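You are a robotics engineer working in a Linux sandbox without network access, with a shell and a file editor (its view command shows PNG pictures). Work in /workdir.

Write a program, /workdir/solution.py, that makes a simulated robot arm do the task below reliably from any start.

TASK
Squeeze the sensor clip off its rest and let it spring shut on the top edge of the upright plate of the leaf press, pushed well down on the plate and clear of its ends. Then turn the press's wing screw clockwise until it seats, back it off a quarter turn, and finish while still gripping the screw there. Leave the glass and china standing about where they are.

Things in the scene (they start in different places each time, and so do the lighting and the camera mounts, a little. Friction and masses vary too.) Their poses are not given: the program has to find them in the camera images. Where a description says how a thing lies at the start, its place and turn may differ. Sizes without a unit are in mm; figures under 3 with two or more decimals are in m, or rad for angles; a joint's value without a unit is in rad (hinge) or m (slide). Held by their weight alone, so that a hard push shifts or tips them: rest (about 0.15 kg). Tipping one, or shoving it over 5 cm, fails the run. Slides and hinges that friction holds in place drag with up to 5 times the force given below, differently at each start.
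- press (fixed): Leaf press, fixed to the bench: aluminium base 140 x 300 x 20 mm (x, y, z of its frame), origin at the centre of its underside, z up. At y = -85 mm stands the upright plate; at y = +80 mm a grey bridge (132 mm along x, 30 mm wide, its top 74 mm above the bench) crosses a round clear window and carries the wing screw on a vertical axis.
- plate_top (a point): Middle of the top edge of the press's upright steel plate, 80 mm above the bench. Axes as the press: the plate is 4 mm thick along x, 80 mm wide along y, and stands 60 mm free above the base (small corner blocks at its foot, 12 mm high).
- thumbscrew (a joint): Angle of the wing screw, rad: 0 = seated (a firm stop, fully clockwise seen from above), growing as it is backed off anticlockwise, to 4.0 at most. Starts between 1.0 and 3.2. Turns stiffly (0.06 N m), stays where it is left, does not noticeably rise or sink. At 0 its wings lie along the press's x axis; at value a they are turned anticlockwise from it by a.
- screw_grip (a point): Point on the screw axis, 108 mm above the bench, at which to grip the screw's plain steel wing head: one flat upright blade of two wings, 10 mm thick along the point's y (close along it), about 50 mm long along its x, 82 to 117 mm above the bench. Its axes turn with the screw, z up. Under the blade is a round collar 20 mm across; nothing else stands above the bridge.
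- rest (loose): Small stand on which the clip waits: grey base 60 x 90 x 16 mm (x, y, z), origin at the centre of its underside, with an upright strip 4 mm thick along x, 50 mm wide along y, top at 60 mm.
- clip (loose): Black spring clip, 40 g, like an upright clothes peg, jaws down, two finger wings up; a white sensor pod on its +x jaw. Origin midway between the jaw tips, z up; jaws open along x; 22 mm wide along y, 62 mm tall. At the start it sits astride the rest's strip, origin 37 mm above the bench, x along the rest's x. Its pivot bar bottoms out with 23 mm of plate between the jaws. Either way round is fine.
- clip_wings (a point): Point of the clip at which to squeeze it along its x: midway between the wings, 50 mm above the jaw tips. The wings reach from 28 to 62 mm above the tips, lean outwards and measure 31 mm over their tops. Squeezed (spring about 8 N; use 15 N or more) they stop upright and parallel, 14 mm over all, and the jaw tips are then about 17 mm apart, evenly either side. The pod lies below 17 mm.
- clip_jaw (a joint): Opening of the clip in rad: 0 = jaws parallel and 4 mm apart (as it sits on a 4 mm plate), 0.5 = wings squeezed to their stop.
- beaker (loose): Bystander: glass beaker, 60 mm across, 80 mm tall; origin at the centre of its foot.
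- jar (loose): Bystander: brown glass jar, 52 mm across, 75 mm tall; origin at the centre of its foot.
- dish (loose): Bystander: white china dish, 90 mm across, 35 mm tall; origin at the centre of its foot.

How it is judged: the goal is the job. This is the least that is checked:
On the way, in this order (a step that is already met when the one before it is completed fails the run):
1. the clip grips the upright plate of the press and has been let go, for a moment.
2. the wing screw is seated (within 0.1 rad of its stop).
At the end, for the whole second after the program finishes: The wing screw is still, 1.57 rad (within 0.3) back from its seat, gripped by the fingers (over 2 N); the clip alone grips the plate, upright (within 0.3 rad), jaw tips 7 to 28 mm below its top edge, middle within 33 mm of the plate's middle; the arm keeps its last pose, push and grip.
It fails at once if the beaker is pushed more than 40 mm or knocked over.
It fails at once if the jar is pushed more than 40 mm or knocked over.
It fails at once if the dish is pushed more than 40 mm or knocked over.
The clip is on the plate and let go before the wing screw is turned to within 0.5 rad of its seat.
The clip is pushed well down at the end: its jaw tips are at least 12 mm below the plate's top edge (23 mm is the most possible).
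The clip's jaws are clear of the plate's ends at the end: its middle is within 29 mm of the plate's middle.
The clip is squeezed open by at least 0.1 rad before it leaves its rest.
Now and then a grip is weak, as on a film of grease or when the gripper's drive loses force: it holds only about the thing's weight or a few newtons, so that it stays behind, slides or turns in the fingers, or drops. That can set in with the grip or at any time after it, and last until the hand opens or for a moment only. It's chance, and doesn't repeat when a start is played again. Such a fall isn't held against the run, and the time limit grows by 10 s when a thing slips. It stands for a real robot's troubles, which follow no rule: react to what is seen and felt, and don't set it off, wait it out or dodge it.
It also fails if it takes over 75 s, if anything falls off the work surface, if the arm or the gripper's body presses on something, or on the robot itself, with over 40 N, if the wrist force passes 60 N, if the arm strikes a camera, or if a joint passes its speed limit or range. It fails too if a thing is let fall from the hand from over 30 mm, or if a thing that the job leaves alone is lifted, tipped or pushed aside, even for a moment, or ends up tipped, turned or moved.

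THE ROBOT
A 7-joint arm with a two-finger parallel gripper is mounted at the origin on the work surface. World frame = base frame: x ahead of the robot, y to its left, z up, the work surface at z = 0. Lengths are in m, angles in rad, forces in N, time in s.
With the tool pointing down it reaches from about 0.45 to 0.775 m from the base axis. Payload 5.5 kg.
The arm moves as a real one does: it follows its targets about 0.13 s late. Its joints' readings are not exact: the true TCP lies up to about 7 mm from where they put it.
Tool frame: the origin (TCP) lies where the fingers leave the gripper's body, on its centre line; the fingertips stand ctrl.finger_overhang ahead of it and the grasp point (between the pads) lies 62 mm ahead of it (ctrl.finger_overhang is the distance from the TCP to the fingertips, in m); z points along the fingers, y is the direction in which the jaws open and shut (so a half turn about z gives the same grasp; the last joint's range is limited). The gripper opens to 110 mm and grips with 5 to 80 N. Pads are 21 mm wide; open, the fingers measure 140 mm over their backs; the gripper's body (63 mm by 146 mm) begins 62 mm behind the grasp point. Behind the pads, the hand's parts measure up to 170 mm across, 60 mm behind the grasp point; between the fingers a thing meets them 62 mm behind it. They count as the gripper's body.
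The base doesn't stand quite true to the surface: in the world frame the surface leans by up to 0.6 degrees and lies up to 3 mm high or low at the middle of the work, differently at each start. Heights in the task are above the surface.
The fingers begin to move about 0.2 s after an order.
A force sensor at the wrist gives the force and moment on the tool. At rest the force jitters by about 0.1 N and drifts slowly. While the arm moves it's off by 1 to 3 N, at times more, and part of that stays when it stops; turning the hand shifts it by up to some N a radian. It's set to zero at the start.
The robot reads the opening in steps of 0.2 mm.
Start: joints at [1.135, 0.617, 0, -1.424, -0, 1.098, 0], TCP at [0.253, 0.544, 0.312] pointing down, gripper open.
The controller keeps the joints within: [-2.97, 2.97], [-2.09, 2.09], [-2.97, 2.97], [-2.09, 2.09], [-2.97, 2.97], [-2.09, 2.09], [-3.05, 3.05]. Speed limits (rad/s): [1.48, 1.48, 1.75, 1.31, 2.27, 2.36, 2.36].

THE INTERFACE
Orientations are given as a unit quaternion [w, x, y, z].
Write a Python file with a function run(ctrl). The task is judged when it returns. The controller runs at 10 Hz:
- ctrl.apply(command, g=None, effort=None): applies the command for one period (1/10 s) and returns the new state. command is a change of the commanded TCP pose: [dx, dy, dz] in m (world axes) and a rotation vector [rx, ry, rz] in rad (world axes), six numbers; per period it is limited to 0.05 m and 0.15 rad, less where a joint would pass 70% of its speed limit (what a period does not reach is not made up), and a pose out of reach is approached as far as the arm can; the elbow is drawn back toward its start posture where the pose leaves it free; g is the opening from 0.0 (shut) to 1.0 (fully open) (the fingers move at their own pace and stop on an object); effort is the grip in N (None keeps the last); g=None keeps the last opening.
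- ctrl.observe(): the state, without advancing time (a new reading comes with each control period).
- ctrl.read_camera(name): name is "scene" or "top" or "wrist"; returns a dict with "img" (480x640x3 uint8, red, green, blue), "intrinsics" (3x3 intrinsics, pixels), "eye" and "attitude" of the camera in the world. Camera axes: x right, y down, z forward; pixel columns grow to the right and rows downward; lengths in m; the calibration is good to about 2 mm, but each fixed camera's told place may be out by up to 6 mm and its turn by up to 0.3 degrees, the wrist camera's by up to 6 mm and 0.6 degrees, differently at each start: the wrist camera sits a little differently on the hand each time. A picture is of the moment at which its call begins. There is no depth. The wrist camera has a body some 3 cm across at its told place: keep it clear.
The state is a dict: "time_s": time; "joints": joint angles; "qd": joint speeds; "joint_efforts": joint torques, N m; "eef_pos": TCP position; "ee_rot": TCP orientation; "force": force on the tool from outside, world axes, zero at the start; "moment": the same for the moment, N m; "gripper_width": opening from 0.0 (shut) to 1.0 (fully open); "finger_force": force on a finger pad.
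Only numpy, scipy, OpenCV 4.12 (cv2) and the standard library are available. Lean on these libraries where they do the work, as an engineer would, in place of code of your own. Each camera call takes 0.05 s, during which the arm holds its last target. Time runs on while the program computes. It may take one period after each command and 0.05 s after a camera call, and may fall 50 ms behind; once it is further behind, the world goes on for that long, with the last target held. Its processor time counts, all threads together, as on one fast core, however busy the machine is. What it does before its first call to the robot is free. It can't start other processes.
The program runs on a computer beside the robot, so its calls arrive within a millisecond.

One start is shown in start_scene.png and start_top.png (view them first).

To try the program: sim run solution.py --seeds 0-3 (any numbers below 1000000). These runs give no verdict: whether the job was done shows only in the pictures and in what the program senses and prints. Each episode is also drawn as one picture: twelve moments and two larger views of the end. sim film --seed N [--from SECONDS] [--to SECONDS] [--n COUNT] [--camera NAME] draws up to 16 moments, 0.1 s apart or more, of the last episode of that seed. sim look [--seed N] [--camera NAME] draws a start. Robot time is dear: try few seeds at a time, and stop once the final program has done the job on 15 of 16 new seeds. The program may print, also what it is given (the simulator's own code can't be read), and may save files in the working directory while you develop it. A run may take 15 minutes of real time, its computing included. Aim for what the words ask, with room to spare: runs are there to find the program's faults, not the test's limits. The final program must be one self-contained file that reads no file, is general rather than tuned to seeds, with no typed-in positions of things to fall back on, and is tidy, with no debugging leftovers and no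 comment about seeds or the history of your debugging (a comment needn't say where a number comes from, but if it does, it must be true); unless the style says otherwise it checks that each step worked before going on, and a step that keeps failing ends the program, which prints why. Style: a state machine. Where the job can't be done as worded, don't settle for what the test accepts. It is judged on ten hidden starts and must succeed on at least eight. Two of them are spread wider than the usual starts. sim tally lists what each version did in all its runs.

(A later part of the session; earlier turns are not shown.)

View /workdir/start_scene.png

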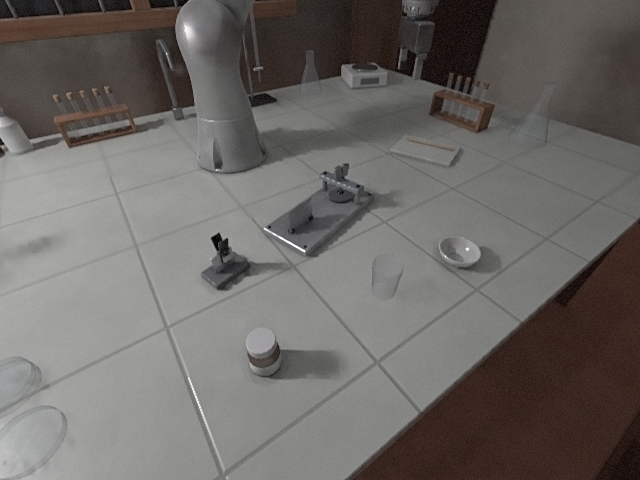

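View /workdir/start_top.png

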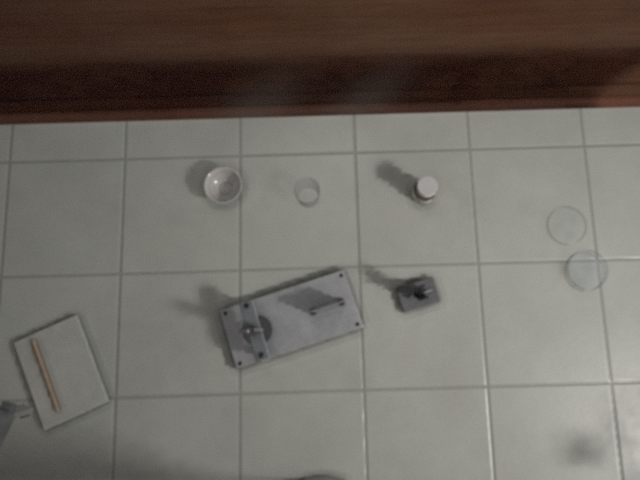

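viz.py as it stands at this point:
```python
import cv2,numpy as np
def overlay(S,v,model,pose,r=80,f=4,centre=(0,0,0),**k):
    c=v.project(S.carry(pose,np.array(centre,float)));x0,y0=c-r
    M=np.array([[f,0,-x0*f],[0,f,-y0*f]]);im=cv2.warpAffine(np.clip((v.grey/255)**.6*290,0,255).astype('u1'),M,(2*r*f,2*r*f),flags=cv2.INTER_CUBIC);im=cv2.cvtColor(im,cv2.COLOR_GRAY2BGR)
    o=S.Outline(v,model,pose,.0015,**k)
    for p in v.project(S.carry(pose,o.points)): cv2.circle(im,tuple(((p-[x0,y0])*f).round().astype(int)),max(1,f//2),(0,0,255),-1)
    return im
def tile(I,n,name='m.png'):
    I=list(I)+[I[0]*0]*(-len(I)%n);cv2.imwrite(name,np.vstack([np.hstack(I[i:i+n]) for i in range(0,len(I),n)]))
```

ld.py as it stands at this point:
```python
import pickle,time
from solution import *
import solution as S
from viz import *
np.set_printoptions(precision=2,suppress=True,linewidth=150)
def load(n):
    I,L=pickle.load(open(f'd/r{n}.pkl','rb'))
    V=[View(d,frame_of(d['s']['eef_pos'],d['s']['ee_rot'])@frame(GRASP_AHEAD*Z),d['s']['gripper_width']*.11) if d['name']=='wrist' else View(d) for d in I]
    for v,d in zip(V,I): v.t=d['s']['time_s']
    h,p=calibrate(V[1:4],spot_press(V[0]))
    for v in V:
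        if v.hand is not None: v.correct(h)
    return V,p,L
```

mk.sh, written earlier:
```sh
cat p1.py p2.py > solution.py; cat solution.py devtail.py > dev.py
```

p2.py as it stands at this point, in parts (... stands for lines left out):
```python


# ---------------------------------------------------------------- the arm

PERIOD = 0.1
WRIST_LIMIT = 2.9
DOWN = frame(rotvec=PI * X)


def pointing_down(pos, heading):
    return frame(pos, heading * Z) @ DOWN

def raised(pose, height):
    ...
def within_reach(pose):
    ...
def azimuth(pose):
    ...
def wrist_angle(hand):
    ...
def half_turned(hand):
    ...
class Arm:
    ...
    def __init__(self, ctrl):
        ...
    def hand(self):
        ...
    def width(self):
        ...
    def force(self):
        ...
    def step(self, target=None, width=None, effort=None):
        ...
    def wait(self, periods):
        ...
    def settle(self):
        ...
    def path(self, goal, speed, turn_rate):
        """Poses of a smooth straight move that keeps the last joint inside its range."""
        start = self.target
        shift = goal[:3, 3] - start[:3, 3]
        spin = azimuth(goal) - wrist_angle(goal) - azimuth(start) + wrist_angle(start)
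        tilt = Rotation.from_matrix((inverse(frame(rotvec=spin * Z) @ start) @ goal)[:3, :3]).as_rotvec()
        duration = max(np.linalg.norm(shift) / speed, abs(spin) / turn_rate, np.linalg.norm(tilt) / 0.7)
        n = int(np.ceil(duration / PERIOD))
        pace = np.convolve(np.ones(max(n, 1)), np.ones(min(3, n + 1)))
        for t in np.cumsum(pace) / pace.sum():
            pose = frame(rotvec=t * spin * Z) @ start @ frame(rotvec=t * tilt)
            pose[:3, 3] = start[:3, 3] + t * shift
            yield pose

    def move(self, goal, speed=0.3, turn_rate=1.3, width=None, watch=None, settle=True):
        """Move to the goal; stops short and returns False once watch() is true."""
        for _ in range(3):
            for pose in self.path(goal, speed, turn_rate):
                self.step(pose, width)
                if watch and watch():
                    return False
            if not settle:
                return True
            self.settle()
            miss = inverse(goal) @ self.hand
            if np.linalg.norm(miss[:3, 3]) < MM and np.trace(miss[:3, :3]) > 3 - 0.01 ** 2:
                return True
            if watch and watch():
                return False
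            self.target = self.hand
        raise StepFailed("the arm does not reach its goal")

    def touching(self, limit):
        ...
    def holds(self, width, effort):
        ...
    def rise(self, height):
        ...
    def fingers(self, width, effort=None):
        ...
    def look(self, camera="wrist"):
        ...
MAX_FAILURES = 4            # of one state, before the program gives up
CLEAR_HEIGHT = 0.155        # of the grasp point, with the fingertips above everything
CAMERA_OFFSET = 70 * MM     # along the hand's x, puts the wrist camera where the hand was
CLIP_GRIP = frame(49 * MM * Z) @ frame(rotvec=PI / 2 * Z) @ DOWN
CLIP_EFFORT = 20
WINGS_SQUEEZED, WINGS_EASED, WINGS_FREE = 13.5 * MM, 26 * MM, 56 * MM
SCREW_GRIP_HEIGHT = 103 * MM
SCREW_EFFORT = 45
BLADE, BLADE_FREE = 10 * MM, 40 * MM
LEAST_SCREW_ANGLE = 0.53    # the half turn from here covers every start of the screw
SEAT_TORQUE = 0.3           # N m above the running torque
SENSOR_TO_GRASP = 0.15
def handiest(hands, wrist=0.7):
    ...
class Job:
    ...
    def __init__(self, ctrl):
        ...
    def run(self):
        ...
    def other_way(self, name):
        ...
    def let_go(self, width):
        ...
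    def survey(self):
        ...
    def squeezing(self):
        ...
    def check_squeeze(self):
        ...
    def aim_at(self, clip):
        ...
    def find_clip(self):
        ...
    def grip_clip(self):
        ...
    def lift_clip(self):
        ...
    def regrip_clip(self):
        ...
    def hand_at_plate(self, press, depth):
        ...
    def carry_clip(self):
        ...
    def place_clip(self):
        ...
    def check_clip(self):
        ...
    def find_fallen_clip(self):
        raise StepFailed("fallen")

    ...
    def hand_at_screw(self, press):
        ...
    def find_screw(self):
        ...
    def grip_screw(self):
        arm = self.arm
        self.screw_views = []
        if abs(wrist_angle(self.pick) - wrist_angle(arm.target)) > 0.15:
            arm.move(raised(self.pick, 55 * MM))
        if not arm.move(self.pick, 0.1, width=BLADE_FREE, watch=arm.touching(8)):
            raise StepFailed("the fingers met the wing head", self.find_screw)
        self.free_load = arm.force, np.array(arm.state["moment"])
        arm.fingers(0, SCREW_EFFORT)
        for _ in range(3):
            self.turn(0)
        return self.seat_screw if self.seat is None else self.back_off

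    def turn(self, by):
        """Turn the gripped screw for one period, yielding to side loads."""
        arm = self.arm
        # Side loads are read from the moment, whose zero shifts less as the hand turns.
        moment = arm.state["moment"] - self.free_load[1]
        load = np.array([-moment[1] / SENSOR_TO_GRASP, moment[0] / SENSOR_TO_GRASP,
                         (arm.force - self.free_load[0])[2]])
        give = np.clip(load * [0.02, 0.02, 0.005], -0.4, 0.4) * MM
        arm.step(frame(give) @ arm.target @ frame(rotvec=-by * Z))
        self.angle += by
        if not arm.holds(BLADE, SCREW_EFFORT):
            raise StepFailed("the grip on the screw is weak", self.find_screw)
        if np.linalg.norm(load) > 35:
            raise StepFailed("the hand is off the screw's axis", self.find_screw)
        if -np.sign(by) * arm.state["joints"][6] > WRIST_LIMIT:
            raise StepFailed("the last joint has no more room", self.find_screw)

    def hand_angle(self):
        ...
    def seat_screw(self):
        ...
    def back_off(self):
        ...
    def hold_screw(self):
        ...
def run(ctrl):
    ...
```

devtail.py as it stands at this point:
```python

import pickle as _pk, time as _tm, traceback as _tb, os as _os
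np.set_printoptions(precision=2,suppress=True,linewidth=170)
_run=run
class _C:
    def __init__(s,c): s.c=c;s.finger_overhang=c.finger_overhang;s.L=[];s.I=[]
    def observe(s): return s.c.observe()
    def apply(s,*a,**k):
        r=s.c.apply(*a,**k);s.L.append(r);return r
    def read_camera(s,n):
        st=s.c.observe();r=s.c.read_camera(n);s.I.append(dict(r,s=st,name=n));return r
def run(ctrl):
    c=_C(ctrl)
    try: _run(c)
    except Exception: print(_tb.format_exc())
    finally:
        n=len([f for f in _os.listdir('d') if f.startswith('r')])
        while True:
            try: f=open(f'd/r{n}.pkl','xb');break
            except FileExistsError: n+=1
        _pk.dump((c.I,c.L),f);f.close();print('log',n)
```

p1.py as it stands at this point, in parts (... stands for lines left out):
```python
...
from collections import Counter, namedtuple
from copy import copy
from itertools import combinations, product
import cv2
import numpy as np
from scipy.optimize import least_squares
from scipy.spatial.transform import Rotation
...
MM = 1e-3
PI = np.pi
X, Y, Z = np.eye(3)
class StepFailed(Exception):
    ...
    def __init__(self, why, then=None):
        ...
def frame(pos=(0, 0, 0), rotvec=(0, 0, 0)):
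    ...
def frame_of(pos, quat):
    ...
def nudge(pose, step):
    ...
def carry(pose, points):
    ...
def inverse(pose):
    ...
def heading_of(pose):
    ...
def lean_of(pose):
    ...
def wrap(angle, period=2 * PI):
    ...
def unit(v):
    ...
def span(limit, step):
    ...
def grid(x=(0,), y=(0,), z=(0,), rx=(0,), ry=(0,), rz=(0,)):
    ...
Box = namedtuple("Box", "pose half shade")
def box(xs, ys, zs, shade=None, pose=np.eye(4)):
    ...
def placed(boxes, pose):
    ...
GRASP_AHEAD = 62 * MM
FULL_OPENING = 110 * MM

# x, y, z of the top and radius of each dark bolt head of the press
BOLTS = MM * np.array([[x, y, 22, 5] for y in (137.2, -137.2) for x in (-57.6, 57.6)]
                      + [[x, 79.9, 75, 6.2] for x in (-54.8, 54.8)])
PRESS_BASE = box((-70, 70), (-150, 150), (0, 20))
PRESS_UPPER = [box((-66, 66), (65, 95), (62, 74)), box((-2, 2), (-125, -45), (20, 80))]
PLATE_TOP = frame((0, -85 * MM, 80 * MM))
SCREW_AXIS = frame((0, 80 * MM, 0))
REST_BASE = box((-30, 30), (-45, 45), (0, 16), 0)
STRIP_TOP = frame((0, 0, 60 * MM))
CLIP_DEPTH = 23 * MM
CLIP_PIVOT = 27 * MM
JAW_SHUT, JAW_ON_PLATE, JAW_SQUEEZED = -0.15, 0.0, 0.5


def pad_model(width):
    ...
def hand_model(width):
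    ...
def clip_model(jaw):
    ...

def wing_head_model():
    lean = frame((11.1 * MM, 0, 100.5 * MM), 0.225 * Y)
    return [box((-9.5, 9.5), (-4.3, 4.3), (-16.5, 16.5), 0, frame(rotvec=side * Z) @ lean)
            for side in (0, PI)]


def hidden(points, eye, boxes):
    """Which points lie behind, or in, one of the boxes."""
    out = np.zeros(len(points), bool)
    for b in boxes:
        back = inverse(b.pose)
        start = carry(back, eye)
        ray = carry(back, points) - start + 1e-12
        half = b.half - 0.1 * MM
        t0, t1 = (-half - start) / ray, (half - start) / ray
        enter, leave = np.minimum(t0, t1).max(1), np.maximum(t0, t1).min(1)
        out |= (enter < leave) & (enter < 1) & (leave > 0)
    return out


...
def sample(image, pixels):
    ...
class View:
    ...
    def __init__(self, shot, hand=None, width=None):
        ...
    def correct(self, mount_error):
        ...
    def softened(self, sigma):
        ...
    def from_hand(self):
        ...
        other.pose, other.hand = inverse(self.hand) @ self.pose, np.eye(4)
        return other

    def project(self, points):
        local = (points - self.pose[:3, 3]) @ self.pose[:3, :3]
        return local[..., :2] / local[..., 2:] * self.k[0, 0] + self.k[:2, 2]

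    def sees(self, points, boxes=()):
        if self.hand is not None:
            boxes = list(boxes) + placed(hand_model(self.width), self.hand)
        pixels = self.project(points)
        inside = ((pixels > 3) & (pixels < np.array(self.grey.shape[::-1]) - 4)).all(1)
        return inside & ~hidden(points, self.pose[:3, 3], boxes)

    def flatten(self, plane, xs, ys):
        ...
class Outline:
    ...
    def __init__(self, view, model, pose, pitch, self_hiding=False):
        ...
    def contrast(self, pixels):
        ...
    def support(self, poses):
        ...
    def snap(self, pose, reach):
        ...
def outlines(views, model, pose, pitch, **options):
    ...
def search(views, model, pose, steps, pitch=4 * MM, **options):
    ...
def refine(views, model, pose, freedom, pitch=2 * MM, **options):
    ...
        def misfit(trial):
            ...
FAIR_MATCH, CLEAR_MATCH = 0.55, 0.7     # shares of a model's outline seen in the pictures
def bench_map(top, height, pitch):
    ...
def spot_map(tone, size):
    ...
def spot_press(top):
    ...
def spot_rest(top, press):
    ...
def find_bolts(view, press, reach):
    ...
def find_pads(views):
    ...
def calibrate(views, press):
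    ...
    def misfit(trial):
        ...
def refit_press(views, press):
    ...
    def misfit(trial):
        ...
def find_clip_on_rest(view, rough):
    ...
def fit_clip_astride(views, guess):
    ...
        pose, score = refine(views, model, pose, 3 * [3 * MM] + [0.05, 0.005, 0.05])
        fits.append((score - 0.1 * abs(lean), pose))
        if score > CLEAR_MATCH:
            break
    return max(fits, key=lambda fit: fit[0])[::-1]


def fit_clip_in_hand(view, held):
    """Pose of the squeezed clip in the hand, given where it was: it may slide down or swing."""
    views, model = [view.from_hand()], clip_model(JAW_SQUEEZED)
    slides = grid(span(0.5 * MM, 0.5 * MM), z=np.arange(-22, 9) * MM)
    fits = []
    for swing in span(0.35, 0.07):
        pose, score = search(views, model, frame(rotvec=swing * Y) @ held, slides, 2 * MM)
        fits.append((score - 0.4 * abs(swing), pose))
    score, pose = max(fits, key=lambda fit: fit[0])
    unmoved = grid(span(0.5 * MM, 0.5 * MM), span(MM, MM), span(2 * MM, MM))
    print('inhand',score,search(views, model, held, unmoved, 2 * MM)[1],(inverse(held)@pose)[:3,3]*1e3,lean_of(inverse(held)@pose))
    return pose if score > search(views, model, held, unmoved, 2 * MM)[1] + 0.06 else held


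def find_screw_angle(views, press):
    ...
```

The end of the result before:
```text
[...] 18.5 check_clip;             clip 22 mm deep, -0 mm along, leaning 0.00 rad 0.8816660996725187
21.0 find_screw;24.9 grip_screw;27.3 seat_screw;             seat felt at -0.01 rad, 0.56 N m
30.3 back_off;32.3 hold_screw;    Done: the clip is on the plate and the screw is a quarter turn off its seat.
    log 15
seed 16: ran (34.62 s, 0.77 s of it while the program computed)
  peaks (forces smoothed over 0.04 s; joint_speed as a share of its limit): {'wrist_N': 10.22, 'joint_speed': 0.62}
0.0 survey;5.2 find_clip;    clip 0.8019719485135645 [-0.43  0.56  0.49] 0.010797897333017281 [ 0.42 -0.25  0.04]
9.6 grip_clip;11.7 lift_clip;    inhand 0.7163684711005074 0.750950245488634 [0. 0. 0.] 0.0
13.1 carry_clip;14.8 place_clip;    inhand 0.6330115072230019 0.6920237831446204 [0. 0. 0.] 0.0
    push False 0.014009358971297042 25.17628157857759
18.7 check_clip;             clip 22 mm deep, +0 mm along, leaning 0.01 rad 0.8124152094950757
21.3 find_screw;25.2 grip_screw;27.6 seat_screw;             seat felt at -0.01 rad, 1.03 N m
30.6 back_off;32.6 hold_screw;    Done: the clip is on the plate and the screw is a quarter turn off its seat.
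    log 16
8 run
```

```bash
cd /workdir; python3 - <<'E'
import pickle,numpy as np
from scipy.spatial.transform import Rotation as R
np.set_printoptions(precision=2,suppress=True,linewidth=170)
I,L=pickle.load(open('d/r12.pkl','rb'))
for s in L:
  if s['time_s']>22: M=R.from_quat(s['ee_rot'],scalar_first=True).as_matrix();print(f"{s['time_s']:.1f} w{s['gripper_width']*110:.0f}",np.array(s['eef_pos'])*1e3,round(np.arctan2(M[1,0],M[0,0]),2),np.array(s['joints']),np.array(s['force']))
E
sim film --seed 9 --from 27.5 --to 31.4 --n 12
```

```text
22.1 w60 [446.89 208.38 216.97] -2.86 [ 0.19  0.58  0.32 -1.83 -0.25  0.79  0.36] [-0.69 -1.18 -0.01]
22.2 w60 [446.88 208.41 216.97] -2.86 [ 0.2   0.57  0.31 -1.83 -0.24  0.79  0.36] [-1.08 -1.27 -0.11]
22.3 w60 [446.88 208.42 216.97] -2.86 [ 0.21  0.57  0.3  -1.83 -0.24  0.79  0.35] [-0.94 -1.02 -0.09]
22.4 w60 [446.88 208.42 216.97] -2.86 [ 0.21  0.57  0.29 -1.83 -0.23  0.79  0.35] [-0.73 -1.14 -0.16]
22.5 w60 [446.88 208.42 216.97] -2.86 [ 0.22  0.57  0.28 -1.83 -0.22  0.79  0.34] [-1.02 -1.02 -0.09]
22.6 w60 [446.88 208.42 216.97] -2.86 [ 0.23  0.57  0.27 -1.83 -0.21  0.78  0.33] [-0.88 -1.02  0.14]
22.7 w60 [446.91 208.45 216.54] -2.86 [ 0.23  0.57  0.26 -1.83 -0.21  0.78  0.33] [-0.88 -1.34 -0.01]
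22.8 w60 [446.93 208.48 213.9 ] -2.86 [ 0.24  0.57  0.26 -1.83 -0.2   0.78  0.32] [-1.1  -1.24  0.82]
22.9 w44 [446.95 208.52 208.38] -2.85 [ 0.25  0.58  0.25 -1.83 -0.2   0.76  0.32] [-1.34 -0.56  0.31]
23.0 w40 [446.92 208.59 200.26] -2.85 [ 0.25  0.6   0.24 -1.84 -0.2   0.75  0.31] [-0.79 -1.17 -0.05]
23.1 w40 [446.87 208.64 191.26] -2.84 [ 0.26  0.61  0.23 -1.84 -0.21  0.73  0.3 ] [-1.47 -1.72  0.02]
23.2 w40 [446.85 208.71 182.15] -2.83 [ 0.27  0.63  0.22 -1.84 -0.21  0.71  0.29] [-1.24 -1.24 -0.1 ]
23.3 w40 [446.8  208.78 173.47] -2.82 [ 0.28  0.65  0.21 -1.84 -0.21  0.69  0.29] [-0.96 -1.05 -0.78]
23.4 w40 [446.72 208.79 166.89] -2.81 [ 0.28  0.66  0.2  -1.84 -0.21  0.68  0.28] [-0.93 -1.25 -0.87]
23.5 w40 [446.68 208.81 163.24] -2.81 [ 0.29  0.67  0.2  -1.84 -0.2   0.67  0.27] [-0.76 -1.17 -0.62]
23.6 w40 [446.7  208.82 162.18] -2.81 [ 0.29  0.67  0.19 -1.84 -0.2   0.66  0.27] [-0.61 -1.02 -0.3 ]
23.7 w40 [446.73 208.83 161.97] -2.81 [ 0.3   0.67  0.18 -1.84 -0.19  0.66  0.26] [-0.69 -1.2  -0.07]
23.8 w40 [446.73 208.83 161.93] -2.81 [ 0.3   0.67  0.18 -1.84 -0.19  0.66  0.26] [-0.96 -1.09  0.07]
23.9 w40 [446.74 208.83 161.93] -2.81 [ 0.31  0.67  0.17 -1.84 -0.18  0.66  0.25] [-1.   -1.05 -0.11]
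24.0 w40 [446.74 208.83 161.93] -2.81 [ 0.31  0.67  0.16 -1.84 -0.17  0.66  0.25] [-0.81 -1.03  0.13]
24.1 w40 [446.74 208.83 161.92] -2.81 [ 0.32  0.66  0.16 -1.84 -0.17  0.66  0.24] [-0.8  -1.22 -0.1 ]
24.2 w40 [446.74 208.84 161.93] -2.81 [ 0.32  0.66  0.15 -1.84 -0.16  0.66  0.24] [-0.72 -1.12  0.04]
24.3 w40 [446.74 208.84 161.93] -2.81 [ 0.32  0.66  0.15 -1.84 -0.16  0.66  0.24] [-0.85 -1.22  0.08]
24.4 w40 [446.74 208.83 161.93] -2.81 [ 0.33  0.66  0.15 -1.84 -0.15  0.66  0.23] [-0.84 -1.17 -0.03]
24.5 w14 [446.74 208.83 161.93] -2.81 [ 0.33  0.66  0.14 -1.84 -0.15  0.66  0.23] [-0.77 -1.14  0.14]
24.6 w10 [447.17 208.4  161.98] -2.81 [ 0.33  0.66  0.13 -1.84 -0.14  0.66  0.22] [ 6.67 -9.02 -1.78]
24.7 w10 [447.17 208.39 161.97] -2.81 [ 0.34  0.66  0.13 -1.84 -0.14  0.66  0.22] [ 6.96 -8.74 -1.73]
24.8 w10 [447.19 208.37 161.97] -2.81 [ 0.34  0.66  0.13 -1.84 -0.14  0.66  0.22] [ 6.35 -8.01 -1.37]
24.9 w10 [447.24 208.33 161.97] -2.81 [ 0.34  0.66  0.12 -1.84 -0.13  0.66  0.21] [ 4.46 -6.23 -0.53]
25.0 w10 [447.3  208.28 161.96] -2.81 [ 0.35  0.66  0.12 -1.84 -0.13  0.66  0.21] [ 2.58 -4.6   0.76]
25.1 w10 [447.34 208.24 161.96] -2.81 [ 0.35  0.66  0.12 -1.84 -0.12  0.66  0.21] [ 1.07 -3.23  1.23]
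25.2 w10 [447.37 208.2  161.95] -2.84 [ 0.36  0.66  0.11 -1.84 -0.11  0.66  0.23] [ 0.8  -2.24  1.47]
25.3 w10 [447.39 208.16 161.95] -2.9 [ 0.37  0.66  0.09 -1.84 -0.1   0.66  0.27] [ 0.17 -2.65  2.47]
25.4 w10 [447.4  208.12 161.95] -2.98 [ 0.39  0.66  0.07 -1.84 -0.08  0.66  0.33] [ 0.09 -3.14  2.77]
25.5 w10 [447.42 208.07 161.95] -3.07 [ 0.41  0.66  0.04 -1.84 -0.05  0.66  0.41] [ 0.76 -3.62  2.55]
25.6 w10 [447.44 208.02 161.96] 3.11 [ 0.43  0.66  0.02 -1.84 -0.02  0.65  0.48] [ 0.42 -4.29  2.49]
25.7 w10 [447.45 207.96 161.96] 3.01 [ 0.45  0.66 -0.01 -1.84  0.    0.65  0.56] [ 0.69 -4.68  1.43]
25.8 w10 [447.45 207.89 161.97] 2.91 [ 0.46  0.66 -0.03 -1.84  0.03  0.66  0.64] [-0.78 -4.54  1.88]
25.9 w10 [447.46 207.83 161.97] 2.81 [ 0.48  0.66 -0.06 -1.84  0.05  0.66  0.72] [-0.78 -4.23  1.68]
26.0 w10 [447.46 207.76 161.98] 2.71 [ 0.5   0.66 -0.08 -1.84  0.07  0.66  0.8 ] [-0.96 -4.47  1.92]
26.1 w10 [447.47 207.71 161.99] 2.61 [ 0.52  0.66 -0.11 -1.84  0.1   0.66  0.88] [-0.8  -4.65  1.59]
26.2 w10 [447.47 207.65 162.  ] 2.51 [ 0.54  0.66 -0.13 -1.84  0.12  0.66  0.97] [-1.17 -4.14  1.68]
26.3 w10 [447.46 207.59 162.  ] 2.41 [ 0.55  0.66 -0.15 -1.84  0.14  0.66  1.05] [-1.22 -4.24  1.46]
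26.4 w10 [447.46 207.54 162.01] 2.31 [ 0.57  0.67 -0.17 -1.84  0.16  0.66  1.13] [-1.98 -3.95  1.11]
26.5 w10 [447.45 207.49 162.02] 2.21 [ 0.58  0.67 -0.19 -1.84  0.18  0.66  1.22] [-2.23 -4.2   2.4 ]
26.6 w10 [447.44 207.45 162.02] 2.11 [ 0.6   0.67 -0.21 -1.84  0.2   0.66  1.3 ] [-2.57 -3.17  1.2 ]
26.7 w10 [447.42 207.4  162.03] 2.01 [ 0.61  0.67 -0.23 -1.84  0.22  0.67  1.39] [-3.13 -3.27  0.87]
26.8 w10 [447.41 207.36 162.04] 1.91 [ 0.62  0.67 -0.24 -1.84  0.24  0.67  1.47] [-2.64 -3.55  1.36]
26.9 w10 [447.39 207.33 162.04] 1.81 [ 0.64  0.67 -0.26 -1.84  0.25  0.67  1.56] [-3.   -3.13  2.15]
27.0 w10 [447.37 207.29 162.05] 1.71 [ 0.65  0.68 -0.28 -1.84  0.27  0.67  1.64] [-3.29 -2.72  1.6 ]
27.1 w10 [447.35 207.27 162.06] 1.61 [ 0.66  0.68 -0.3  -1.84  0.29  0.68  1.73] [-3.21 -3.14  1.43]
27.2 w10 [447.33 207.24 162.07] 1.51 [ 0.68  0.68 -0.31 -1.84  0.31  0.68  1.82] [-3.8  -1.7   1.16]
27.3 w10 [447.31 207.22 162.08] 1.41 [ 0.69  0.68 -0.33 -1.84  0.32  0.68  1.9 ] [-3.64 -1.73  1.74]
27.4 w10 [447.29 207.2  162.08] 1.31 [ 0.7   0.69 -0.34 -1.84  0.33  0.68  1.99] [-3.73 -1.73  1.11]
27.5 w10 [447.26 207.19 162.09] 1.21 [ 0.71  0.69 -0.35 -1.84  0.35  0.69  2.08] [-4.07 -1.3   1.56]
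27.6 w10 [447.25 207.18 162.1 ] 1.11 [ 0.72  0.69 -0.37 -1.84  0.36  0.69  2.17] [-3.62 -1.04  1.75]
27.7 w10 [447.22 207.17 162.11] 1.01 [ 0.73  0.69 -0.39 -1.84  0.38  0.69  2.26] [-4.03 -0.23  1.37]
27.8 w10 [447.2  207.17 162.12] 0.91 [ 0.74  0.7  -0.4  -1.84  0.39  0.69  2.35] [-3.84 -0.24  1.33]
27.9 w10 [447.18 207.17 162.12] 0.81 [ 0.75  0.7  -0.41 -1.84  0.4   0.7   2.44] [-4.05 -0.06  1.08]
28.0 w10 [447.16 207.18 162.13] 0.71 [ 0.76  0.7  -0.42 -1.84  0.41  0.7   2.53] [-3.86  0.7   0.56]
28.1 w10 [447.15 207.18 162.14] 0.61 [ 0.77  0.7  -0.43 -1.84  0.43  0.7   2.62] [-3.92  0.57  0.8 ]
28.2 w10 [447.13 207.19 162.14] 0.52 [ 0.78  0.71 -0.44 -1.84  0.44  0.7   2.71] [-3.6   0.87  1.12]
28.3 w10 [447.12 207.21 162.15] 0.43 [ 0.78  0.71 -0.45 -1.84  0.45  0.71  2.79] [-2.91  0.91  0.79]
28.4 w10 [447.11 207.22 162.16] 0.37 [ 0.79  0.71 -0.46 -1.84  0.45  0.71  2.84] [-2.91  1.04  0.94]
28.5 w10 [447.1  207.22 162.16] 0.33 [ 0.79  0.71 -0.46 -1.84  0.46  0.71  2.88] [-2.78  1.14  0.4 ]
28.6 w10 [447.1  207.23 162.16] 0.3 [ 0.79  0.71 -0.47 -1.84  0.46  0.71  2.91] [-2.61  1.47  0.05]
28.7 w10 [447.09 207.24 162.17] 0.28 [ 0.8   0.71 -0.47 -1.84  0.46  0.71  2.92] [-2.4   0.67  0.27]
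28.8 w10 [447.13 207.19 162.18] 0.29 [ 0.79  0.71 -0.47 -1.84  0.46  0.71  2.91] [-1.61 -0.82 -0.86]
28.9 w10 [447.13 207.19 162.18] 0.3 [ 0.79  0.71 -0.47 -1.84  0.46  0.71  2.91] [-1.3 -0.9 -0.9]
29.0 w32 [447.07 207.34 162.19] 0.3 [ 0.79  0.71 -0.47 -1.84  0.46  0.71  2.91] [-2.38  1.63  0.15]
29.1 w39 [447.07 207.35 162.19] 0.3 [ 0.79  0.71 -0.47 -1.84  0.46  0.71  2.91] [-2.33  1.44 -0.3 ]
29.2 w40 [447.06 207.36 162.19] 0.3 [ 0.79  0.71 -0.47 -1.84  0.46  0.71  2.91] [-2.13  1.54 -0.41]
29.3 w40 [447.06 207.36 162.19] 0.3 [ 0.79  0.71 -0.47 -1.84  0.46  0.71  2.91] [-2.18  1.66 -0.25]
29.4 w40 [447.   207.37 162.84] 0.3 [ 0.79  0.71 -0.47 -1.84  0.46  0.71  2.91] [-2.01  1.66 -0.8 ]
29.5 w40 [447.   207.34 166.78] 0.3 [ 0.8   0.7  -0.47 -1.84  0.46  0.72  2.91] [-2.19  1.59 -1.28]
29.6 w40 [447.02 207.36 175.04] 0.3 [ 0.8   0.69 -0.48 -1.84  0.45  0.74  2.92] [-1.79  0.98 -0.9 ]
29.7 w40 [447.1  207.41 187.17] 0.3 [ 0.81  0.67 -0.5  -1.84  0.43  0.76  2.93] [-2.6   1.09 -0.38]
29.8 w40 [447.18 207.44 199.91] 0.3 [ 0.83  0.64 -0.51 -1.84  0.42  0.78  2.94] [-2.24  1.12  0.92]
29.9 w40 [447.19 207.44 209.6 ] 0.3 [ 0.83  0.63 -0.52 -1.83  0.41  0.8   2.95] [-2.3   1.96  1.34]
30.0 w40 [447.17 207.41 215.04] 0.29 [ 0.84  0.62 -0.53 -1.83  0.41  0.82  2.96] [-1.91  1.83  0.94]
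30.1 w40 [447.11 207.28 216.57] 0.25 [ 0.86  0.62 -0.55 -1.83  0.42  0.82  2.98] [-1.89  1.35 -0.07]
30.2 w56 [446.85 206.88 216.39] 0.18 [ 0.89  0.64 -0.6  -1.83  0.47  0.84  3.02] [-1.51  1.48  0.53]
30.3 w60 [446.25 206.05 215.22] 0.09 [ 0.96  0.67 -0.7  -1.83  0.55  0.87  3.03] [-0.84  1.56 -0.08]
30.4 w60 [445.51 204.96 213.67] 0.0 [ 1.04  0.72 -0.82 -1.83  0.66  0.91  3.04] [-1.2   1.03 -0.14]
30.5 w60 [444.73 203.52 211.96] -0.08 [ 1.11  0.79 -0.94 -1.83  0.77  0.97  3.05] [-2.    1.95 -0.35]
30.6 w60 [443.94 201.58 210.07] -0.17 [ 1.17  0.87 -1.06 -1.83  0.88  1.05  3.05] [-0.73  1.92  0.43]
30.7 w60 [443.23 199.03 208.05] -0.25 [ 1.22  0.97 -1.18 -1.83  1.    1.14  3.05] [-1.27  2.04 -0.1 ]
30.8 w60 [442.8  195.34 205.95] -0.32 [ 1.26  1.07 -1.29 -1.83  1.1   1.24  3.05] [-0.66  2.3   0.29]
30.9 w60 [442.89 189.47 203.96] -0.38 [ 1.27  1.18 -1.38 -1.84  1.18  1.35  3.05] [-0.57  2.22  0.22]
31.0 w60 [443.41 181.58 202.71] -0.44 [ 1.27  1.28 -1.47 -1.84  1.27  1.46  3.05] [-1.11  1.57 -0.1 ]
31.1 w60 [443.65 175.3  202.15] -0.48 [ 1.26  1.39 -1.55 -1.84  1.34  1.57  3.05] [-0.6   0.49  0.06]
31.2 w60 [439.9  174.24 200.27] -0.5 [ 1.27  1.46 -1.61 -1.85  1.39  1.64  3.05] [2.1  0.04 1.41]
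31.3 w60 [426.83 178.09 194.93] -0.49 [ 1.29  1.44 -1.58 -1.87  1.37  1.63  3.05] [-3.64  3.98 -1.17]
picture: /workdir/pics/part_0_9.png
```

```bash
cd /workdir; python3 - <<'E'
s=open('p2.py').read()
s=s.replace("WRIST_LIMIT = 2.9","WRIST_LIMIT = 3.0\nCOLLISION_FORCE = 25")
s=s.replace('''        spin = azimuth(goal) - wrist_angle(goal) - azimuth(start) + wrist_angle(start)
''','''        joint = self.state["joints"][6]
        wrist = joint + wrap(wrist_angle(start) - joint)
        spin = azimuth(goal) - wrist_angle(goal) - azimuth(start) + wrist
''')
s=s.replace('''        for _ in range(3):
            for pose in self.path(goal, speed, turn_rate):
                self.step(pose, width)
                if watch and watch():
                    return False
''','''        collided = self.touching(COLLISION_FORCE)
        for _ in range(3):
            for pose in self.path(goal, speed, turn_rate):
                self.step(pose, width)
                if watch and watch():
                    return False
                if collided():
                    self.step(self.hand)
                    raise StepFailed("the hand has run into something")
''')
s=s.replace('''> WRIST_LIMIT:
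            raise StepFailed("the last''','''> WRIST_LIMIT - 0.05:
            raise StepFailed("the last''')
s=s.replace('''        raise StepFailed("fallen")
''','''        arm=self.arm
        p=arm.hand[:3,3];self.let_go(FULL_OPENING)
        arm.move(within_reach(pointing_down([*p[:2],.27],azimuth(arm.hand)+PI)));arm.look();arm.look('scene')
''')
open('p2.py','w').write(s)
s=open('devtail.py').read()
s=s.replace('''    def apply(s,*a,**k):
        r=s.c.apply(*a,**k);s.L.append(r);return r
''','''    def apply(s,cmd,g=None,e=None):
        if g is not None: s.g=g
        if e is not None: s.e=e
        s.n+=1
        for F in FAULT:
            if F not in s.done and s.state==F[0] and s.n==F[1]: s.done.append(F);s.f=F[2];s.k=0;_print('   INJECT',F)
        G,E=s.g,s.e
        if s.f:
            s.k+=1
            if g is not None and g>s.L[-1]['gripper_width']+.01: s.f=None
            elif s.f=='drive': G=max(G,.30)
            elif s.f=='weak': E=5
            elif s.f=='drop':
                G=.42
                if s.k>3: s.f=None
        r=s.c.apply(cmd,G,E);s.L.append(r);return r
''').replace("s.I=[]","s.I=[];s.g=1.;s.e=None;s.n=0;s.f=None;s.done=[];s.state=None")
s=s.replace('''    c=_C(ctrl)
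''','''    c=_C(ctrl)
    def pr(*a,**k):
        if isinstance(a[0],str) and ' s  ' in a[0]: c.state=a[0].split()[-1];c.n=0
        _print(*a,**k)
    globals()['print']=pr
''').replace("_run=run","_run=run;_print=print;FAULT=[]")
open('devtail.py','w').write(s)
E
cat > f.sh <<'E'
# f.sh seeds fault
n=dev_$1.py; (cat dev.py; echo "FAULT=$2") > $n
sim run $n --seeds $1 | grep -v 'drawn\|printed' | awk '/ s  [a-z_]+$/{printf "%s %s;",$1,$3;next}{print}'; rm $n
E
sh mk.sh; sh f.sh 9 "[('carry_clip',2,'drive'),('seat_screw',12,'weak')]"; sh f.sh 10-11 "[('carry_clip',3,'drop')]"; sh f.sh 12-13 "[('carry_clip',9,'drop')]"; sh f.sh 15 "[('lift_clip',9,'drop')]"
```

```text
seed 9: ran (46.05 s, 0.95 s of it while the program computed)
  peaks (forces smoothed over 0.04 s; joint_speed as a share of its limit): {'wrist_N': 19.34, 'joint_speed': 0.65}
0.0 survey;4.5 find_clip;    clip 0.7165136444744451 [-0.35 -0.18  1.71] 0.010713958983200123 [ 0.55 -0.16  0.03]
8.9 grip_clip;11.1 lift_clip;    inhand 0.5924129351203107 0.62554856905572 [0. 0. 0.] 0.0
13.0 carry_clip;       INJECT ('carry_clip', 2, 'drive')
             carry_clip failed: the grip is too weak to keep the clip open
14.3 regrip_clip;    inhand 0.6392177636570213 0.6567412861764287 [0. 0. 3.] 0.0
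17.2 lift_clip;    inhand 0.6451058031018395 0.6570605302911755 [0. 0. 3.] 0.0
18.3 carry_clip;18.6 place_clip;    inhand 0.6100833707707931 0.6341274112320798 [0. 0. 3.] 0.0
    push False 0.013915948714262688 28.242552580564997
22.3 check_clip;             clip 21 mm deep, +1 mm along, leaning 0.00 rad 0.773250799392671
24.7 find_screw;29.6 grip_screw;33.3 seat_screw;       INJECT ('seat_screw', 12, 'weak')
             seat_screw failed: the grip on the screw is weak
34.5 find_screw;36.8 grip_screw;38.9 seat_screw;             seat felt at -0.02 rad, 0.65 N m
42.0 back_off;44.0 hold_screw;    Done: the clip is on the plate and the screw is a quarter turn off its seat.
    log 17
1 run
seed 10: ran (19.01 s, 1.06 s of it while the program computed)
  peaks (forces smoothed over 0.04 s; joint_speed as a share of its limit): {'wrist_N': 9.06, 'joint_speed': 0.65}
0.0 survey;5.0 find_clip;    clip 0.8580710275491877 [-1.05  0.79  3.3 ] 0.015806030364769855 [ 0.53 -0.33  0.04]
9.9 grip_clip;12.0 lift_clip;    inhand 0.7023551791146 0.7023551791146 [-0. -0.  0.] 0.0
13.3 carry_clip;       INJECT ('carry_clip', 3, 'drop')
             carry_clip failed: the clip has dropped on the way
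14.3 find_fallen_clip;    Done: the clip is on the plate and the screw is a quarter turn off its seat.
    log 18
seed 11: ran (19.36 s, 0.71 s of it while the program computed)
  peaks (forces smoothed over 0.04 s; joint_speed as a share of its limit): {'wrist_N': 9.52, 'joint_speed': 0.66}
0.0 survey;5.0 find_clip;    clip 0.782633624959883 [ 1.2   0.52 -2.51] 0.016851940945643577 [ 0.56 -0.34  0.03]
9.5 grip_clip;11.6 lift_clip;    inhand 0.6103808466247539 0.6158808234101746 [0. 0. 0.] 0.0
13.6 carry_clip;       INJECT ('carry_clip', 3, 'drop')
             carry_clip failed: the clip has dropped on the way
14.6 find_fallen_clip;    Done: the clip is on the plate and the screw is a quarter turn off its seat.
    log 19
2 run
seed 12: ran (20.12 s, 0.97 s of it while the program computed)
  peaks (forces smoothed over 0.04 s; joint_speed as a share of its limit): {'wrist_N': 8.59, 'joint_speed': 0.62}
0.0 survey;5.0 find_clip;    clip 0.7605033161359643 [-0.7   0.68  3.17] 0.00297752557411827 [ 0.43 -0.22  0.04]
9.5 grip_clip;11.7 lift_clip;    inhand 0.6304472970994032 0.6317056190271358 [0.5 0.  0. ] 0.0
13.6 carry_clip;       INJECT ('carry_clip', 9, 'drop')
             carry_clip failed: the clip has dropped on the way
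15.3 find_fallen_clip;    Done: the clip is on the plate and the screw is a quarter turn off its seat.
    log 20
seed 13: ran (20.52 s, 0.67 s of it while the program computed)
  peaks (forces smoothed over 0.04 s; joint_speed as a share of its limit): {'wrist_N': 9.75, 'joint_speed': 0.62}
0.0 survey;4.7 find_clip;    clip 0.8001307976751575 [-0.61 -0.14  1.21] 0.00710807014493405 [ 0.59 -0.34  0.03]
9.8 grip_clip;12.0 lift_clip;    inhand 0.6697648356912292 0.7011870443316884 [0. 0. 0.] 0.0
13.9 carry_clip;       INJECT ('carry_clip', 9, 'drop')
             carry_clip failed: the clip has dropped on the way
15.5 find_fallen_clip;    Done: the clip is on the plate and the screw is a quarter turn off its seat.
    log 21
2 run
seed 15: ran (27.61 s, 1.46 s of it while the program computed)
  peaks (forces smoothed over 0.04 s; joint_speed as a share of its limit): {'wrist_N': 9.91, 'joint_speed': 0.62}
0.0 survey;4.5 find_clip;    clip 0.7553378774359327 [-0.65 -0.65 -6.04] 0.015191500741196814 [ 0.54 -0.35  0.03]
10.0 grip_clip;12.2 lift_clip;    inhand 0.6255143506038149 0.6255143506038149 [ 0.5 -0.   0. ] 0.0
       INJECT ('lift_clip', 9, 'drop')
             lift_clip failed: the grip is too weak to keep the clip open
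13.4 regrip_clip;             regrip_clip failed: the clip has slipped out of the fingers
19.0 find_clip;    clip 0.31420794180488154 [-1.43 -8.01 18.17] 0.4124406747570185 [ 0.55 -0.35  0.05]
             find_clip failed: no clip is seen on the rest
23.1 find_fallen_clip;    Done: the clip is on the plate and the screw is a quarter turn off its seat.
    log 22
1 run
```

```bash
cd /workdir; python3 - <<'E'
import pickle,cv2,numpy as np
from viz import tile
J=[]
for n in range(18,23):
    I,L=pickle.load(open(f'd/r{n}.pkl','rb'));J.append(I[-2]['img'][:,:,::-1])
tile(J,3)
E
```

View /workdir/m.png

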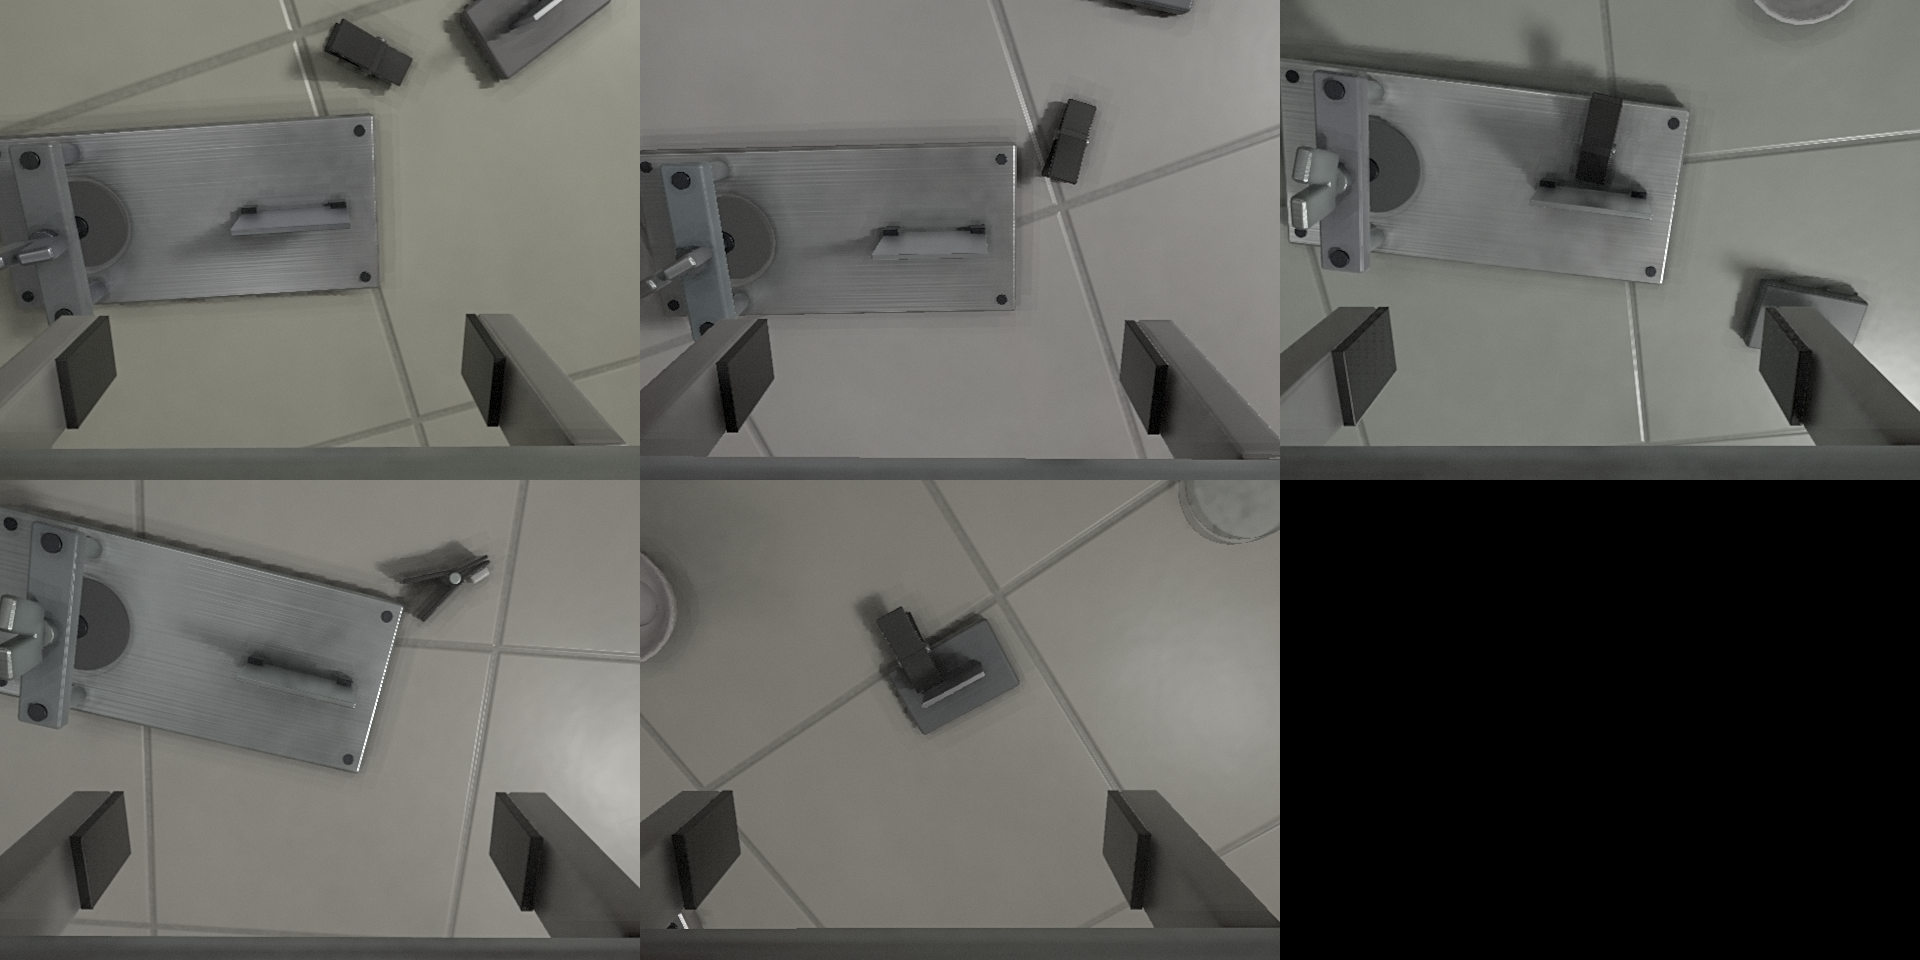

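```bash
cd /workdir; python3 - <<'E'
s=open('p1.py').read()
s=s.replace('''STRIP_TOP = frame''','''REST_STRIP = box((-2, 2), (-25, 25), (16, 60))
STRIP_TOP = frame''')
s=s.replace('''PLATE_TOP = frame''','''PRESS_POSTS = box((-66, 66), (65, 95), (20, 62))
SCREW_SWEEP = box((-27, 27), (53, 107), (74, 117))
PLATE_TOP = frame''')
s=s.replace('''def hidden(''','''def within(points, solid, margin=0):
    return (abs(carry(inverse(solid.pose), points)) < solid.half + margin).all(-1)


def hidden(''')
s=s.replace('''    def sees(self''','''    def point_at(self, pixel, height):
        ray = self.pose[:3, :3] @ np.linalg.solve(self.k, [*pixel, 1])
        return self.pose[:3, 3] + ray * (height - self.pose[2, 3]) / ray[2]

    def sees(self''')
s=s.replace('''def fit_clip_in_hand(''','''def dark_places(view, height, count=3):
    """Points at the given height under the darkest patches of a wrist view, hand aside."""
    tone = cv2.GaussianBlur(cv2.resize(view.tone, None, fx=0.25, fy=0.25, interpolation=cv2.INTER_AREA),
                            (0, 0), 2)
    rows, cols = np.nonzero(tone == cv2.erode(tone, np.ones((9, 9))))
    order = np.argsort(tone[rows, cols])
    points = np.array([view.point_at(pixel, height) for pixel in 4 * np.c_[cols, rows][order] + 1.5])
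    return points[view.sees(points)][:count]


def fit_lying_clip(views, place, floor):
    """Score and pose of a shut clip lying near the place, on a wing or on its side."""
    model, soft = clip_model(JAW_SHUT), [view.softened(2.5) for view in views]
    middle = frame(-30 * MM * Z)
    shifts = grid(span(18 * MM, 3 * MM), span(18 * MM, 3 * MM))
    fits = []
    for lie, yaw in product((1.42 * Y, PI / 2 * X), np.arange(0, 2 * PI, PI / 12)):
        flat = frame((*place[:2], floor + 13 * MM), yaw * Z)
        fits.append((*search(soft, placed(model, frame(rotvec=lie) @ middle), flat, shifts, 7 * MM), lie))
    best = []
    for flat, _, lie in sorted(fits, key=lambda fit: -fit[1])[:5]:
        lying = placed(model, frame(rotvec=lie) @ middle)
        steps = grid(span(3 * MM, 1.5 * MM), span(3 * MM, 1.5 * MM), span(8 * MM, 2 * MM), rz=span(0.14, 0.07))
        flat, _ = search(soft, lying, flat, steps, 5 * MM)
        flat, score = refine(views, lying, flat, 3 * [3 * MM] + [0.05, 0.1, 0.1], 3 * MM)
        best.append((score, flat @ frame(rotvec=lie) @ middle))
    return max(best, key=lambda fit: fit[0])


def fit_clip_in_hand(''')
open('p1.py','w').write(s)
E
sh mk.sh; cat > t10.py <<'E'
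from ld import *
I=[]
for n in range(18,23):
    V,p,L=load(n);v=V[-2];rest=find_clip_on_rest(V[4],spot_rest(V[0],p))[0]
    t=time.time();F=[]
    for pl in dark_places(v,.03):
        fl=p[2,3]+(.02 if within(pl*[1,1,0]+.01*Z,placed([PRESS_BASE],p)[0]) else .016 if within(pl*[1,1,0]+.008*Z,placed([REST_BASE],rest)[0]) else 0)
        F.append(fit_lying_clip([v],pl,fl));print(n,pl,fl,F[-1][0],F[-1][1][2])
    print(time.time()-t);s,c=max(F,key=lambda f:f[0]);I.append(overlay(S,v,clip_model(JAW_SHUT),c,r=70,centre=(0,0,.03)))
tile(I,3)
E
python3 t10.py
```

View /workdir/m.png

```text
18 [ 0.54 -0.2   0.03] 0.00041341173243896585 0.8069854571926359 [-0.99  0.    0.14  0.01]
18 [0.49 0.02 0.03] 0.020413411732438966 0.5544246722172281 [-1.   -0.06  0.07  0.04]
18 [0.55 0.04 0.03] 0.020413411732438966 0.5799205155768172 [-0.99  0.    0.15  0.03]
0.7632861137390137
19 [ 0.45 -0.24  0.03] -0.005189969100733699 0.9398643699282315 [-0.99  0.01  0.13  0.01]
19 [0.45 0.08 0.03] 0.014810030899266302 0.47566092509363245 [-0.97 -0.05  0.23  0.01]
19 [0.47 0.01 0.03] 0.014810030899266302 0.5121385473851178 [-0.99 -0.01  0.11  0.03]
1.32254958152771
20 [ 0.57 -0.07  0.03] 0.01864491873561634 0.9253463703460308 [-0.98 -0.01  0.2   0.02]
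20 [ 0.47 -0.19  0.03] -0.0013550812643836625 0.6001509998233578 [0.01 1.   0.01 0.01]
20 [0.65 0.11 0.03] 0.01864491873561634 0.3945171839231409 [ 0.02  1.   -0.06  0.03]
1.1123437881469727
21 [ 0.62 -0.04  0.03] -0.0011954919558161278 0.6986037134138486 [ 0.04  1.   -0.02  0.01]
21 [0.56 0.08 0.03] 0.018804508044183873 0.44249074842542646 [0.12 0.99 0.04 0.02]
21 [0.63 0.23 0.03] 0.018804508044183873 0.5094852552625919 [-0.99 -0.    0.14  0.03]
0.7234930992126465
22 [ 0.55 -0.36  0.03] 0.012716563500026165 0.5752934713043163 [-0.99  0.02  0.17  0.04]
22 [ 0.72 -0.24  0.03] -0.003283436499973836 0.2691825270017698 [-0.99  0.    0.16  0.  ]
22 [ 0.57 -0.28  0.03] -0.003283436499973836 0.40631192542983907 [-0.99  0.03  0.16 -0.  ]
0.7002720832824707
```

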